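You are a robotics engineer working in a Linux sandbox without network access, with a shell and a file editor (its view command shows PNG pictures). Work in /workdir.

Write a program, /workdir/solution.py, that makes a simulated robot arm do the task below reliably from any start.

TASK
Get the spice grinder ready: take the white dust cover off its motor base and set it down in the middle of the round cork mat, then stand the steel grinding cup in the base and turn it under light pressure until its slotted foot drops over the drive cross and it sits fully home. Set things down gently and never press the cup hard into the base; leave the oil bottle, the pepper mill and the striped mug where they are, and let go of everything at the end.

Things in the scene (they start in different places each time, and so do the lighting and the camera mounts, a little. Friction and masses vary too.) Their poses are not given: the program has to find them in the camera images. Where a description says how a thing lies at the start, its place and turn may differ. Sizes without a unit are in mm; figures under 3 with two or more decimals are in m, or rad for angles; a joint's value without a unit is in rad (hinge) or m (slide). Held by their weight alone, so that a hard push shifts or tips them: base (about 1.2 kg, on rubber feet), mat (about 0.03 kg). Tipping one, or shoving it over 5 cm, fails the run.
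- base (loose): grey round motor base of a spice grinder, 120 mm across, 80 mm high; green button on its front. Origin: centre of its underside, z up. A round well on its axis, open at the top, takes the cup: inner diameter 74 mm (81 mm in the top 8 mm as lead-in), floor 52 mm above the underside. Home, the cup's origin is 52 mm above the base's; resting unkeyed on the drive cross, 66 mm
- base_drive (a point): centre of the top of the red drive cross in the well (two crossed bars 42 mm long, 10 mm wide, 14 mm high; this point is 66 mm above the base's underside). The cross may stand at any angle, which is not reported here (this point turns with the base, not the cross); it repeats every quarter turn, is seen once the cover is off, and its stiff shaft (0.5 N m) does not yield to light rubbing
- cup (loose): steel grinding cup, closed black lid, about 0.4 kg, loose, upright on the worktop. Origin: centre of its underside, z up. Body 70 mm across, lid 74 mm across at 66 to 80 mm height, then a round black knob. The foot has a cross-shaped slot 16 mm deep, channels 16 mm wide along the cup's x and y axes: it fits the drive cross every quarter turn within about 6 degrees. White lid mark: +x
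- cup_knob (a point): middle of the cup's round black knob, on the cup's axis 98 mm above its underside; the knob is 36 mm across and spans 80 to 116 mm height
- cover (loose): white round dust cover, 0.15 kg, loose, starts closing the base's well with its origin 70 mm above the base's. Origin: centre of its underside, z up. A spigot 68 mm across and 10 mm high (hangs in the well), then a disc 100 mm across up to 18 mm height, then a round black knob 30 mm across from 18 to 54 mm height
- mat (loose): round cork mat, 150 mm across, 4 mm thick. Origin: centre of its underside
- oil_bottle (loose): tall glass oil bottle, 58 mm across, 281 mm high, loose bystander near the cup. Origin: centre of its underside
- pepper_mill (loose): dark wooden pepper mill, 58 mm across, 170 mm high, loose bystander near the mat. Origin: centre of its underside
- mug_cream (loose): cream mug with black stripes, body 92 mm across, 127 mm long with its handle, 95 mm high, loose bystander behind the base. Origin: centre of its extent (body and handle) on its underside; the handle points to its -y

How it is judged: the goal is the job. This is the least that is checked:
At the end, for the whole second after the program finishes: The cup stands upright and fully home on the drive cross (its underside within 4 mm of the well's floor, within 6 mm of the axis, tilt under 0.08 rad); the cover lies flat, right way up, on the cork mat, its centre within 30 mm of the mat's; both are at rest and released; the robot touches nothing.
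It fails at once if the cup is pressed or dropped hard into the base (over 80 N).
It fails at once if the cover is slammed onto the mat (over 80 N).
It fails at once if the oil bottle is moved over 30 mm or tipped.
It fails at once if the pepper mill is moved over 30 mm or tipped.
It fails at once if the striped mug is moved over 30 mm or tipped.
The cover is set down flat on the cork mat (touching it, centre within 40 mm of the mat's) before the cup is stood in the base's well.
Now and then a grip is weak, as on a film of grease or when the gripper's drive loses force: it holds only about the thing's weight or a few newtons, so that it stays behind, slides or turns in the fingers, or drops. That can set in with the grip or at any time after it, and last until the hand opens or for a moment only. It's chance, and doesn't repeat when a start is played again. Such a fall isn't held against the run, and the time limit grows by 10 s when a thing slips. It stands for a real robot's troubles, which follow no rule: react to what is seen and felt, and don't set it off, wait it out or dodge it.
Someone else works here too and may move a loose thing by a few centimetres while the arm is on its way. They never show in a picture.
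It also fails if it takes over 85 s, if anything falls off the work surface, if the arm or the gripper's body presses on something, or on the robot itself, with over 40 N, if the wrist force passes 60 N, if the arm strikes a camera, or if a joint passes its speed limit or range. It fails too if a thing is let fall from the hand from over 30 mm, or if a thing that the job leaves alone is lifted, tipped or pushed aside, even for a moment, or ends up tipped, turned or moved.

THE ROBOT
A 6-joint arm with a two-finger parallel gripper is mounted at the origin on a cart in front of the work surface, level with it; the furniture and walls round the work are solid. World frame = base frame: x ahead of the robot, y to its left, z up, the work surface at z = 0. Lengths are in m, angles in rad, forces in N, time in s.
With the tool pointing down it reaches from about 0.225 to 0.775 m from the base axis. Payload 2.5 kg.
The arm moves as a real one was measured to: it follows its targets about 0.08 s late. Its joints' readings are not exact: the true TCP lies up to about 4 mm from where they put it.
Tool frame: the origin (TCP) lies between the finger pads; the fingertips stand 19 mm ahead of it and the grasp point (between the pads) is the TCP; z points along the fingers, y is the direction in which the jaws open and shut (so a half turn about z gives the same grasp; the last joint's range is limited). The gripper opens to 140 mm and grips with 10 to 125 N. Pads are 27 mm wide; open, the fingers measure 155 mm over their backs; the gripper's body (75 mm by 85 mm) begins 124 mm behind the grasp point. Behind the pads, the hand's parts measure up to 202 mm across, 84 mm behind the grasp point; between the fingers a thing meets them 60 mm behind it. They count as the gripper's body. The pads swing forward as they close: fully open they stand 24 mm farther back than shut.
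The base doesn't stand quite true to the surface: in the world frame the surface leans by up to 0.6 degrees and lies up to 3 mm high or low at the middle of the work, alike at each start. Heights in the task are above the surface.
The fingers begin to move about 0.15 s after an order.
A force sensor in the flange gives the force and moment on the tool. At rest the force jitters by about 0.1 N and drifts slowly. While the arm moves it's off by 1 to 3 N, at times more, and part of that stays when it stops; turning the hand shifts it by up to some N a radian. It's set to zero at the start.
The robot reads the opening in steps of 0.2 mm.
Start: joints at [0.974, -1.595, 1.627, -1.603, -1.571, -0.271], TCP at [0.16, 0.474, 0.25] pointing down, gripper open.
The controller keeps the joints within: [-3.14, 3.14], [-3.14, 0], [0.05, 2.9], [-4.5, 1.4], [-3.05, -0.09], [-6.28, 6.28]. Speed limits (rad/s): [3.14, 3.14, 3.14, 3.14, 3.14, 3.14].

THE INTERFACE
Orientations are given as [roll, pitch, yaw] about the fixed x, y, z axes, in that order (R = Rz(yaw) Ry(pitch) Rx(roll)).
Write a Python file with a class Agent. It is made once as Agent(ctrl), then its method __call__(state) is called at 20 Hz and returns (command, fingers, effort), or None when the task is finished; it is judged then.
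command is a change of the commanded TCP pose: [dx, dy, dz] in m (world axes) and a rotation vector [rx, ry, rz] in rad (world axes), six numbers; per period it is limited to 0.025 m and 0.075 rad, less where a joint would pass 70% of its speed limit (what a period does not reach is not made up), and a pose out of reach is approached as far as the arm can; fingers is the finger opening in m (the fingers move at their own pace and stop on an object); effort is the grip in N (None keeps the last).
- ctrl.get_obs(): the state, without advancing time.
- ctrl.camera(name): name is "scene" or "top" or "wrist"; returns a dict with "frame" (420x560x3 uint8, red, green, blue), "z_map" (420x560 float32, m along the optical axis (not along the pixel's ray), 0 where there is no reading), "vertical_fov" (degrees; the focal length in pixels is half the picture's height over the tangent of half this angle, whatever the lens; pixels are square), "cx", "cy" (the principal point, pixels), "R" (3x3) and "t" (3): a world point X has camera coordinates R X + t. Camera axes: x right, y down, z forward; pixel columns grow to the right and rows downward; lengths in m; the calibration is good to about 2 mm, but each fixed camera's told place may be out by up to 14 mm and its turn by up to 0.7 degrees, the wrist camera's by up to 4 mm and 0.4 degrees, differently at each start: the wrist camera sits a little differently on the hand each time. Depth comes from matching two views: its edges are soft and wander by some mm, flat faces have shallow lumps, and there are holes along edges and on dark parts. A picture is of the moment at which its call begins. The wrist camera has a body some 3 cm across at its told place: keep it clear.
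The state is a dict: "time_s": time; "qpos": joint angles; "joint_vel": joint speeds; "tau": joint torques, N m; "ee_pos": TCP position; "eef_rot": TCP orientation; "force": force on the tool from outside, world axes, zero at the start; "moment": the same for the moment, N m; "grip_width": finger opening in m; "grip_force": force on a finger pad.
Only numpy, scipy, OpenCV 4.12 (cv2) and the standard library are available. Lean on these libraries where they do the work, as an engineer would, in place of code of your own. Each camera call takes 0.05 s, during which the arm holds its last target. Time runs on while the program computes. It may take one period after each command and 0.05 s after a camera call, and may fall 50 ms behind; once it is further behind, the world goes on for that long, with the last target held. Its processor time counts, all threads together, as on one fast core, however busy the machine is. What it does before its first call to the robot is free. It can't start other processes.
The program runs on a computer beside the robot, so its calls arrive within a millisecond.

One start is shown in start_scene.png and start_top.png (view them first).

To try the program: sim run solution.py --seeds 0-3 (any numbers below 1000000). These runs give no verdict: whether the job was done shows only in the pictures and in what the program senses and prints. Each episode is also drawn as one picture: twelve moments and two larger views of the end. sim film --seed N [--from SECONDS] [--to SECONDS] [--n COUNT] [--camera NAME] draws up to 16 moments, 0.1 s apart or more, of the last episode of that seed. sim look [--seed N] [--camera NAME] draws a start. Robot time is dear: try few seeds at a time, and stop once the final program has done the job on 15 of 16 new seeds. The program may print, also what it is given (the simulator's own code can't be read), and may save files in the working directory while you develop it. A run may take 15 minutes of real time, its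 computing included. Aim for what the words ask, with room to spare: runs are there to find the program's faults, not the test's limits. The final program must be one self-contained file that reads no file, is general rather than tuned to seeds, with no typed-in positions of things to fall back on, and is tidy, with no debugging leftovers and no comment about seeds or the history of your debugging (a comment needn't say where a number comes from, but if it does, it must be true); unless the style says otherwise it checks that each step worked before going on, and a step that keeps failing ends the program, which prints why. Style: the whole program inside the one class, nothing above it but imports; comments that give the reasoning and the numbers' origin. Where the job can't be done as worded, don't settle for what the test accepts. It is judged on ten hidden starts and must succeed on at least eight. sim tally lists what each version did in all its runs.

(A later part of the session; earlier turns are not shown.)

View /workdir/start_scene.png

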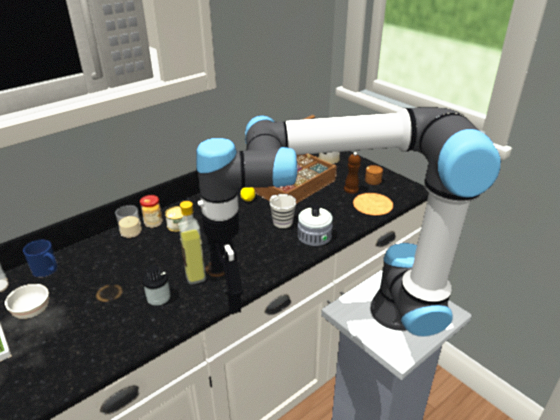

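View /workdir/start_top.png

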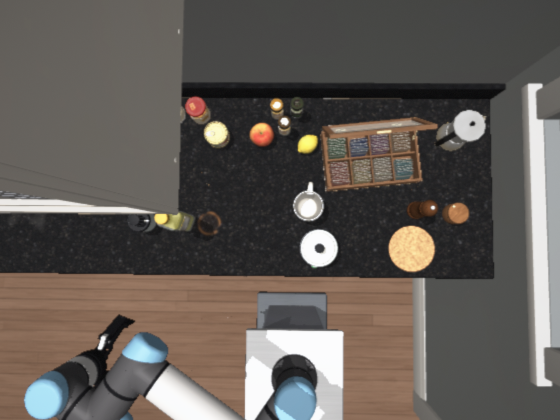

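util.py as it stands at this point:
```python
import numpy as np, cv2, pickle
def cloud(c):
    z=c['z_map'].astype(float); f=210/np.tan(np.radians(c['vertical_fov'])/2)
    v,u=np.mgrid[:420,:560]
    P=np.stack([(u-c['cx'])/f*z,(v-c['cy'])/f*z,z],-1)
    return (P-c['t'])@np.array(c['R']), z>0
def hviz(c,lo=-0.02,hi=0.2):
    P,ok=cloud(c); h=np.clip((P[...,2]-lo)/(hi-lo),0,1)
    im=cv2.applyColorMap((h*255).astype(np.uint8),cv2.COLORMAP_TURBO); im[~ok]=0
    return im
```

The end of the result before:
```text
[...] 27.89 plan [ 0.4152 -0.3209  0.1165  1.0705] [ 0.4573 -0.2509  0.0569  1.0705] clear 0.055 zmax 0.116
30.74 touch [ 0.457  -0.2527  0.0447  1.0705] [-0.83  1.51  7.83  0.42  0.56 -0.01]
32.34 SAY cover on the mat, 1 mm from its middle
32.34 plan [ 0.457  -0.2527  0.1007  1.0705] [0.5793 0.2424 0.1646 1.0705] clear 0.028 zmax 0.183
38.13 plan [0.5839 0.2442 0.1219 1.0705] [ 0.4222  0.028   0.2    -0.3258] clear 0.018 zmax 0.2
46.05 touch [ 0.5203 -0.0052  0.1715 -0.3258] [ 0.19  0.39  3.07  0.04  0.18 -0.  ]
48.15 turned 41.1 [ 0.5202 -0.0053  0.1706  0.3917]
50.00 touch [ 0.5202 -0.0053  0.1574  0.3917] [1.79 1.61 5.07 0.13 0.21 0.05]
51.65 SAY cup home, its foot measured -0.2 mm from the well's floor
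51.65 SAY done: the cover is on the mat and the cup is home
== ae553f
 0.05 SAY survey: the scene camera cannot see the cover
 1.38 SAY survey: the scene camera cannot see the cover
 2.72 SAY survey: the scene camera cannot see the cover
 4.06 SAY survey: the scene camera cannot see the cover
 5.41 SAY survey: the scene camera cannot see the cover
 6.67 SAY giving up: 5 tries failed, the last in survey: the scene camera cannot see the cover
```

```bash
cd /workdir; cat data/ae553f.txt | head -5; grep -B4 -A6 slides data/2e5bb8.txt data/e75069.txt -h; python3 -c "
from util import *
np.set_printoptions(suppress=True,precision=2,linewidth=200)
a=pickle.load(open('data/ae553f_1.pkl','rb'))[0];b=pickle.load(open('data/f732eb_1.pkl','rb'))[0]
cv2.imwrite('pics/a.png',np.vstack([np.hstack([a['scene']['frame'],a['top']['frame']]),np.hstack([b['wrist']['frame'],hviz(b['wrist'],-.01,.06)[...,::-1]])])[...,::-1])
def pr(t,a,b,k=1):
  L=np.load(f'data/{t}.npy');L[:,1:4]*=1e3;L[:,11]*=1e3;print(L[(L[:,0]>a)&(L[:,0]<b)][::k,[0,3,4,5,6,7,8,9,10,11,12]])
pr('e75069',29.3,32.4,8);pr('e75069',32.4,35.8);pr('e75069',8,10,2);pr('2e5bb8',14.8,20,4)
"
```

View /workdir/pics/a.png

```text
 0.05     fit cover top 1307 [ 0.5128 -0.0105  0.0698] [-0.022  0.006] 457 0.99
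 0.05     fit cover scene 274 [0.4458 0.2155 0.0626] [0.063 0.007] 118 0.68
 0.05 SAY survey: the scene camera cannot see the cover
 1.38     fit cover top 1295 [ 0.5159 -0.0112  0.0698] [-0.016  0.011] 461 1.0
 1.38     fit cover scene 260 [0.4462 0.2146 0.0622] [0.028 0.015] 110 0.65
 5.81     fit cover wrist 485 [ 0.5206 -0.0066  0.07  ] [ 0.003 -0.003] 417 1.0
 7.62     fit cover wrist 511 [ 0.5207 -0.0061  0.07  ] [ 0.001 -0.001] 397 0.98
 9.27     fit cover wrist 10 [ 0.5214 -0.0066  0.07  ] [0.    0.001] 347 0.99
 9.27 inhand [ 0.0007  0.0004 -0.068 ] 0.001 foot [ 0.5214 -0.0066  0.07  ]
 9.27 SAY cover_to_mat: the cover slides in the fingers
 9.27     fit cover wrist 10 [ 0.5214 -0.0067  0.07  ] [-0.001  0.   ] 351 0.99
 9.27 inhand [ 0.0007  0.0003 -0.068 ] 0.001 foot [ 0.5214 -0.0067  0.07  ]
11.07 touch [ 0.5206 -0.0066  0.1336 -0.5003] [ 0.27  0.4   1.56 -0.05  0.06  0.  ]
12.67     fit cover wrist 407 [ 0.5203 -0.0069  0.0701] [0.002 0.   ] 425 1.0
12.67     fit cover wrist 406 [ 0.5202 -0.0068  0.0701] [ 0.002 -0.   ] 411 1.0
14.47     fit cover wrist 507 [ 0.5203 -0.0065  0.0701] [0.003 0.003] 400 0.99
16.12     fit cover wrist 10 [ 0.5204 -0.006   0.0889] [0.    0.002] 334 0.99
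16.12 inhand [-0.0002  0.0008 -0.0491] 0.002 foot [ 0.5204 -0.006   0.0889]
16.12 SAY cover_to_mat: the cover slides in the fingers
16.12     fit cover wrist 10 [ 0.5195 -0.0069  0.0889] [0.    0.002] 336 0.98
16.12 inhand [-0.0006 -0.0004 -0.0491] 0.002 foot [ 0.5195 -0.0069  0.0889]
19.87 touch [ 0.5202 -0.0068  0.1188 -0.5003] [ 0.2   0.1   3.76  0.04 -0.    0.01]
21.47     fit cover wrist 417 [ 0.5203 -0.0072  0.0701] [ 0.003 -0.002] 410 1.0
21.47     fit cover wrist 421 [ 0.5199 -0.0072  0.0701] [ 0.001 -0.002] 414 1.0
23.12     fit cover wrist 508 [ 0.5202 -0.0068  0.07  ] [0.002 0.001] 397 0.99
--
 6.22     fit cover wrist 451 [0.5287 0.0984 0.0704] [ 0. -0.] 445 1.0
 7.72     fit cover wrist 365 [0.5288 0.0992 0.0706] [-0.  0.] 437 1.0
 9.38     fit cover wrist 10 [0.5297 0.0979 0.0704] [-0.002 -0.   ] 379 0.99
 9.38 inhand [ 0.0011 -0.0001 -0.0676] 0.002 foot [0.5297 0.0979 0.0704]
 9.38 SAY cover_to_mat: the cover slides in the fingers
 9.38     fit cover wrist 10 [0.5298 0.098  0.0705] [-0.     0.001] 392 0.99
 9.38 inhand [ 0.0012 -0.     -0.0675] 0.001 foot [0.5298 0.098  0.0705]
 9.88 SAY the cover slipped out of the fingers
11.32     fit cover wrist 468 [0.5272 0.0951 0.0704] [-0.001  0.001] 437 1.0
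11.32     fit cover wrist 462 [0.5271 0.0952 0.0704] [-0.002 -0.   ] 436 1.0
12.98     fit cover wrist 349 [0.5273 0.0956 0.0705] [-0.001  0.001] 429 1.0
[[ 29.35 196.39  -0.85   0.28  -8.49  -4.56  -0.23  -0.01   0.3   33.81  39.44]
 [ 29.75 193.19  -0.85   1.43  -8.68  -4.08  -0.24  -0.04   0.31  33.81  39.44]
 [ 30.15 189.99  -0.85   0.41  -8.08  -3.96  -0.22  -0.01   0.3   33.81  39.44]
 [ 30.55 186.79  -0.85   0.62  -8.69  -3.85  -0.22  -0.01   0.29  33.81  39.44]
 [ 30.95 183.59  -0.85   0.53  -8.48  -3.91  -0.23  -0.     0.3   33.81  39.44]
 [ 31.35 180.39  -0.85   0.07  -7.92  -3.97  -0.21   0.01   0.29  33.81  39.44]
 [ 31.75 177.19  -0.85  -0.3   -8.33  -4.3   -0.21  -0.01   0.3   33.81  39.44]
 [ 32.15 173.99  -0.85   0.19  -8.1   -4.08  -0.23   0.     0.29  33.81  39.44]]
[[ 32.45 171.59  -0.85   0.33  -8.11  -3.54  -0.22   0.     0.29  33.81  39.44]
 [ 32.5  171.99  -0.85   0.04  -8.11  -0.    -0.26   0.15   0.29  33.81  39.69]
 [ 32.55 171.99  -0.85  -0.74  -8.7    2.    -0.41   0.48   0.28  33.81  39.88]
 [ 32.6  171.99  -0.85  -0.58  -8.07  -1.03  -0.29   0.3    0.28  33.81  39.72]
 [ 32.65 171.95  -0.83  -0.37  -7.91  -1.46  -0.28   0.22   0.28  33.81  39.64]
 [ 32.75 171.92  -0.81  -0.14  -8.09  -1.2   -0.24   0.18   0.27  33.81  39.61]
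 [ 32.8  171.88  -0.8    0.94  -7.46  -1.92  -0.19   0.05   0.26  33.81  39.62]
 [ 32.85 171.85  -0.78   0.71  -6.89  -0.84  -0.17   0.03   0.26  33.81  39.64]
 [ 32.9  171.81  -0.76   0.88  -7.22  -1.06  -0.18   0.03   0.26  33.81  39.67]
 [ 32.95 171.78  -0.74   1.18  -7.34  -0.7   -0.18   0.02   0.28  33.81  39.69]
 [ 33.   171.76  -0.73   0.81  -7.07  -0.33  -0.17   0.01   0.28  33.81  39.71]
 [ 33.05 171.74  -0.71   0.95  -7.6   -0.3   -0.16   0.01   0.27  33.81  39.73]
 [ 33.1  171.72  -0.69   1.31  -7.63  -0.1   -0.16  -0.     0.26  33.81  39.74]
 [ 33.15 171.7   -0.67   0.96  -7.7   -0.07  -0.15  -0.01   0.24  33.81  39.76]
 [ 33.2  171.68  -0.66   0.75  -7.11   0.4   -0.15   0.01   0.25  33.81  39.77]
 [ 33.25 171.67  -0.64   0.48  -7.41   0.99  -0.16   0.02   0.25  33.81  39.79]
 [ 33.3  171.67  -0.62   0.68  -7.5    1.71  -0.17   0.01   0.26  33.81  39.8 ]
 [ 33.35 171.67  -0.6    1.6   -7.67   0.99  -0.16  -0.     0.26  33.81  39.81]
 [ 33.4  171.66  -0.59   1.13  -7.38   1.17  -0.15  -0.01   0.25  33.81  39.81]
 [ 33.45 171.66  -0.57   1.64  -7.89   1.27  -0.16  -0.01   0.26  33.81  39.81]
 [ 33.5  171.65  -0.55   1.62  -6.84   1.5   -0.16  -0.03   0.25  33.81  39.82]
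 [ 33.55 171.65  -0.53   1.69  -7.17   1.05  -0.16  -0.01   0.24  33.81  39.82]
 [ 33.6  171.64  -0.52   1.52  -7.71   1.29  -0.16  -0.03   0.25  33.81  39.82]
 [ 33.65 171.64  -0.5    1.2   -6.93   1.19  -0.15  -0.02   0.23  33.81  39.83]
 [ 33.7  171.63  -0.48   1.12  -6.86   1.29  -0.15  -0.01   0.22  33.81  39.83]
 [ 33.75 171.63  -0.46   2.12  -6.57   1.    -0.15  -0.03   0.23  33.81  39.83]
 [ 33.8  171.62  -0.45   2.19  -6.62   1.44  -0.17  -0.02   0.24  33.81  39.83]
 [ 33.85 171.62  -0.43   2.56  -7.29   1.68  -0.17  -0.05   0.26  33.81  39.84]
 [ 33.9  171.63  -0.41   2.58  -6.64   1.96  -0.15  -0.06   0.23  33.81  39.84]
 [ 33.95 171.63  -0.39   2.19  -6.72   1.88  -0.15  -0.05   0.22  33.81  39.84]
 [ 34.   171.63  -0.38   2.02  -6.17   1.89  -0.14  -0.06   0.22  33.81  39.83]
 [ 34.05 171.63  -0.36   2.27  -6.2    1.51  -0.14  -0.08   0.21  33.81  39.83]
 [ 34.1  171.63  -0.34   2.73  -6.77   1.29  -0.14  -0.1    0.24  33.81  39.83]
 [ 34.15 171.62  -0.32   2.79  -6.42   0.79  -0.12  -0.1    0.23  33.81  39.83]
 [ 34.2  171.6   -0.31   2.47  -6.82   0.6   -0.12  -0.12   0.21  33.81  39.83]
 [ 34.25 171.59  -0.29   3.08  -6.76   0.15  -0.13  -0.11   0.2   33.81  39.82]
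 [ 34.3  171.57  -0.27   2.82  -6.06   0.49  -0.12  -0.12   0.22  33.81  39.82]
 [ 34.35 171.57  -0.28   2.38  -5.62   1.35  -0.11  -0.09   0.19  33.81  39.82]
 [ 34.4  171.57  -0.31   3.17  -5.42   1.36  -0.11  -0.12   0.2   33.81  39.82]
 [ 34.45 171.57  -0.34   2.91  -5.35   1.46  -0.13  -0.09   0.27  33.81  39.87]
 [ 34.5  171.57  -0.37   2.15  -6.65   1.31  -0.22  -0.03   0.26  33.81  39.88]
 [ 34.55 171.57  -0.38   2.41  -5.77   1.37  -0.23   0.03   0.26  33.81  39.88]
 [ 34.6  171.57  -0.38   2.13  -6.64   0.93  -0.24   0.01   0.25  33.81  39.88]
 [ 34.65 171.57  -0.38   1.95  -6.11   1.45  -0.23   0.02   0.25  33.81  39.88]
 [ 34.7  171.97  -0.38   2.24  -6.09   1.62  -0.24   0.04   0.24  33.81  39.88]
 [ 34.75 171.97  -0.38   1.95  -6.28   0.3   -0.21  -0.     0.25  33.81  39.86]
 [ 34.8  171.97  -0.38   1.95  -6.28  -2.76  -0.16  -0.13   0.23  33.81  39.61]
 [ 34.85 171.92  -0.36   2.03  -6.35  -2.4   -0.16  -0.19   0.23  33.81  39.57]
 [ 34.95 171.87  -0.34   1.77  -6.46  -2.44  -0.16  -0.16   0.21  33.81  39.57]
 [ 35.   171.84  -0.32   1.84  -6.5   -1.46  -0.19  -0.08   0.22  33.81  39.62]
 [ 35.05 171.81  -0.31   2.07  -6.56  -0.33  -0.16  -0.06   0.23  33.81  39.65]
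 [ 35.1  171.79  -0.29   2.52  -5.97  -0.1   -0.16  -0.06   0.21  33.81  39.68]
 [ 35.15 171.77  -0.27   2.44  -5.67  -0.55  -0.13  -0.07   0.2   33.81  39.69]
 [ 35.2  171.74  -0.25   2.21  -5.89  -0.22  -0.14  -0.08   0.2   33.81  39.7 ]
 [ 35.25 171.72  -0.24   2.71  -5.84  -0.29  -0.12  -0.1    0.22  33.81  39.72]
 [ 35.3  171.7   -0.22   2.4   -5.11  -0.21  -0.11  -0.08   0.2   33.81  39.73]
 [ 35.35 171.68  -0.2    2.64  -5.47  -0.19  -0.1   -0.1    0.19  33.81  39.75]
 [ 35.4  171.68  -0.21   2.77  -5.18  -0.42  -0.08  -0.12   0.18  33.81  39.76]
 [ 35.45 171.68  -0.24   3.2   -5.1    0.19  -0.09  -0.13   0.21  33.81  39.77]
 [ 35.5  171.68  -0.27   2.83  -4.92   0.13  -0.11  -0.1    0.23  33.81  39.8 ]
 [ 35.55 171.68  -0.3    2.73  -6.09  -0.42  -0.17  -0.05   0.26  33.81  39.8 ]
 [ 35.6  171.68  -0.31   3.04  -5.8    0.2   -0.21  -0.01   0.26  33.81  39.81]
 [ 35.65 171.68  -0.31   2.32  -6.74   0.63  -0.25   0.02   0.26  33.81  39.81]
 [ 35.7  171.68  -0.31   2.24  -6.57   0.64  -0.24   0.02   0.26  33.81  39.81]
 [ 35.75 172.08  -0.31   2.28  -6.5    0.72  -0.24   0.03   0.26  33.81  39.8 ]]
[[  8.03 113.41  -0.33   2.35  -6.55   0.61  -0.18  -0.08   0.25  47.61   0.  ]
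 [  8.12 113.41  -0.33   2.25  -6.44   1.81  -0.12  -0.02   0.25  27.83  39.06]
 [  8.22 113.41  -0.33   2.26  -6.56   2.96  -0.12  -0.04   0.25  27.83  39.24]
 [  8.32 113.41  -0.33   2.48  -6.69   2.64  -0.11  -0.13   0.24  27.83  39.45]
 [  8.43 113.79  -0.33   2.38  -6.44   0.17  -0.16  -0.14   0.25  29.44   6.97]
 [  8.53 115.96  -0.33   2.24  -6.39  -0.68  -0.14  -0.09   0.25  29.67   6.26]
 [  8.62 120.81  -0.33   2.21  -6.29  -0.68  -0.11  -0.08   0.23  29.67   6.02]
 [  8.72 127.39  -0.33   2.38  -6.31  -0.48  -0.12  -0.09   0.23  29.67   5.42]
 [  8.82 133.34  -0.33   2.11  -6.35  -0.55  -0.2   -0.06   0.24  29.67   4.52]
 [  8.93 136.85  -0.33   1.81  -6.45  -0.28  -0.22  -0.05   0.24  29.21   5.91]
 [  9.03 137.93  -0.33   2.78  -5.88   0.12  -0.2   -0.07   0.23  28.98   6.13]
 [  9.12 138.    -0.33   2.67  -6.5   -0.76  -0.21  -0.09   0.24  28.98   6.13]
 [  9.22 138.    -0.33   2.56  -6.51  -0.93  -0.19  -0.14   0.25  28.75   6.13]
 [  9.32 138.    -0.33   2.71  -6.84  -0.85  -0.19  -0.18   0.25  28.75   6.14]
 [  9.53 138.28  -0.33   2.56  -6.54  -0.91  -0.19  -0.16   0.25  28.75   6.13]
 [  9.62 139.28  -0.33   2.57  -6.61  -0.93  -0.17  -0.09   0.25  28.75   6.13]
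 [  9.72 139.94  -0.33   2.17  -6.28  -0.92  -0.19  -0.08   0.23  28.75   6.13]
 [  9.82 140.    -0.33   2.33  -6.84  -0.53  -0.21  -0.05   0.25  28.29   6.14]
 [  9.93 140.    -0.33   1.83  -6.05   6.51  -0.16  -0.04   0.23   0.69   3.44]]
[[ 14.82 113.12  -0.5   -1.95  -4.91   0.23  -0.09   0.04  -0.07  35.19   0.  ]
 [ 15.02 113.12  -0.5   -1.98  -4.87   3.02  -0.02   0.04  -0.05  27.83  39.17]
 [ 15.22 114.28  -0.5   -1.28  -5.11   0.84  -0.07  -0.11  -0.06  27.83  39.04]
 [ 15.42 123.85  -0.5   -1.95  -4.06  -2.15  -0.09   0.05  -0.05  27.83  39.17]
 [ 15.62 135.42  -0.5   -2.69  -4.65  -2.14  -0.08   0.06  -0.05  27.37  44.26]
 [ 15.82 138.    -0.5   -1.87  -3.53  -1.5   -0.06   0.03  -0.05  27.37  44.26]
 [ 16.02 138.    -0.5   -2.07  -3.52  -1.37  -0.06   0.04  -0.04  27.37  44.26]
 [ 16.32 138.72  -0.5   -1.78  -3.72  -1.73  -0.08   0.04  -0.04  27.37  44.26]
 [ 16.52 140.    -0.5   -1.76  -3.94  -1.29  -0.05   0.03  -0.04  27.37  44.26]
 [ 16.72 140.    -0.5   -2.04  -4.03  -1.63  -0.06   0.03  -0.04  27.37  44.26]
 [ 16.92 140.    -0.5   -2.09  -3.89  -1.8   -0.07   0.03  -0.05  27.37  44.26]
 [ 17.12 138.8   -0.5   -1.88  -4.03  -1.76  -0.07   0.04  -0.05  27.37  44.26]
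 [ 17.32 137.2   -0.5   -1.55  -4.44  -1.06  -0.09   0.02  -0.05  27.37  44.26]
 [ 17.52 135.6   -0.5   -1.77  -4.3   -1.79  -0.07   0.04  -0.04  27.37  44.26]
 [ 17.72 134.    -0.5   -1.46  -4.22  -1.41  -0.07   0.03  -0.05  27.37  44.26]
 [ 17.92 132.4   -0.5   -1.7   -3.31  -1.43  -0.06   0.03  -0.04  27.37  44.26]
 [ 18.12 130.8   -0.5   -1.88  -4.05  -0.95  -0.07   0.03  -0.05  27.37  44.26]
 [ 18.32 129.2   -0.5   -1.86  -4.21  -0.89  -0.08   0.03  -0.05  27.37  44.26]
 [ 18.52 127.6   -0.5   -1.71  -4.21  -1.04  -0.06   0.04  -0.05  27.37  44.26]
 [ 18.72 126.    -0.5   -1.95  -4.28  -0.92  -0.07   0.02  -0.05  27.37  44.26]
 [ 18.92 124.4   -0.5   -1.95  -4.21  -0.78  -0.09   0.04  -0.05  27.37  44.26]
 [ 19.12 122.8   -0.5   -1.4   -4.8   -1.7   -0.09   0.03  -0.07  27.37  44.26]
 [ 19.32 121.2   -0.5   -1.42  -4.55  -1.55  -0.08   0.02  -0.05  27.37  44.26]
 [ 19.52 119.6   -0.5   -1.67  -4.02  -1.94  -0.08   0.03  -0.05  27.37  44.26]
 [ 19.72 118.8   -0.5   -3.02  -3.96   5.27   0.06   0.42  -0.03  27.37  44.87]
 [ 19.92 118.8   -0.5   -1.9   -3.75   2.42  -0.02   0.04  -0.04  27.37  44.74]]
```

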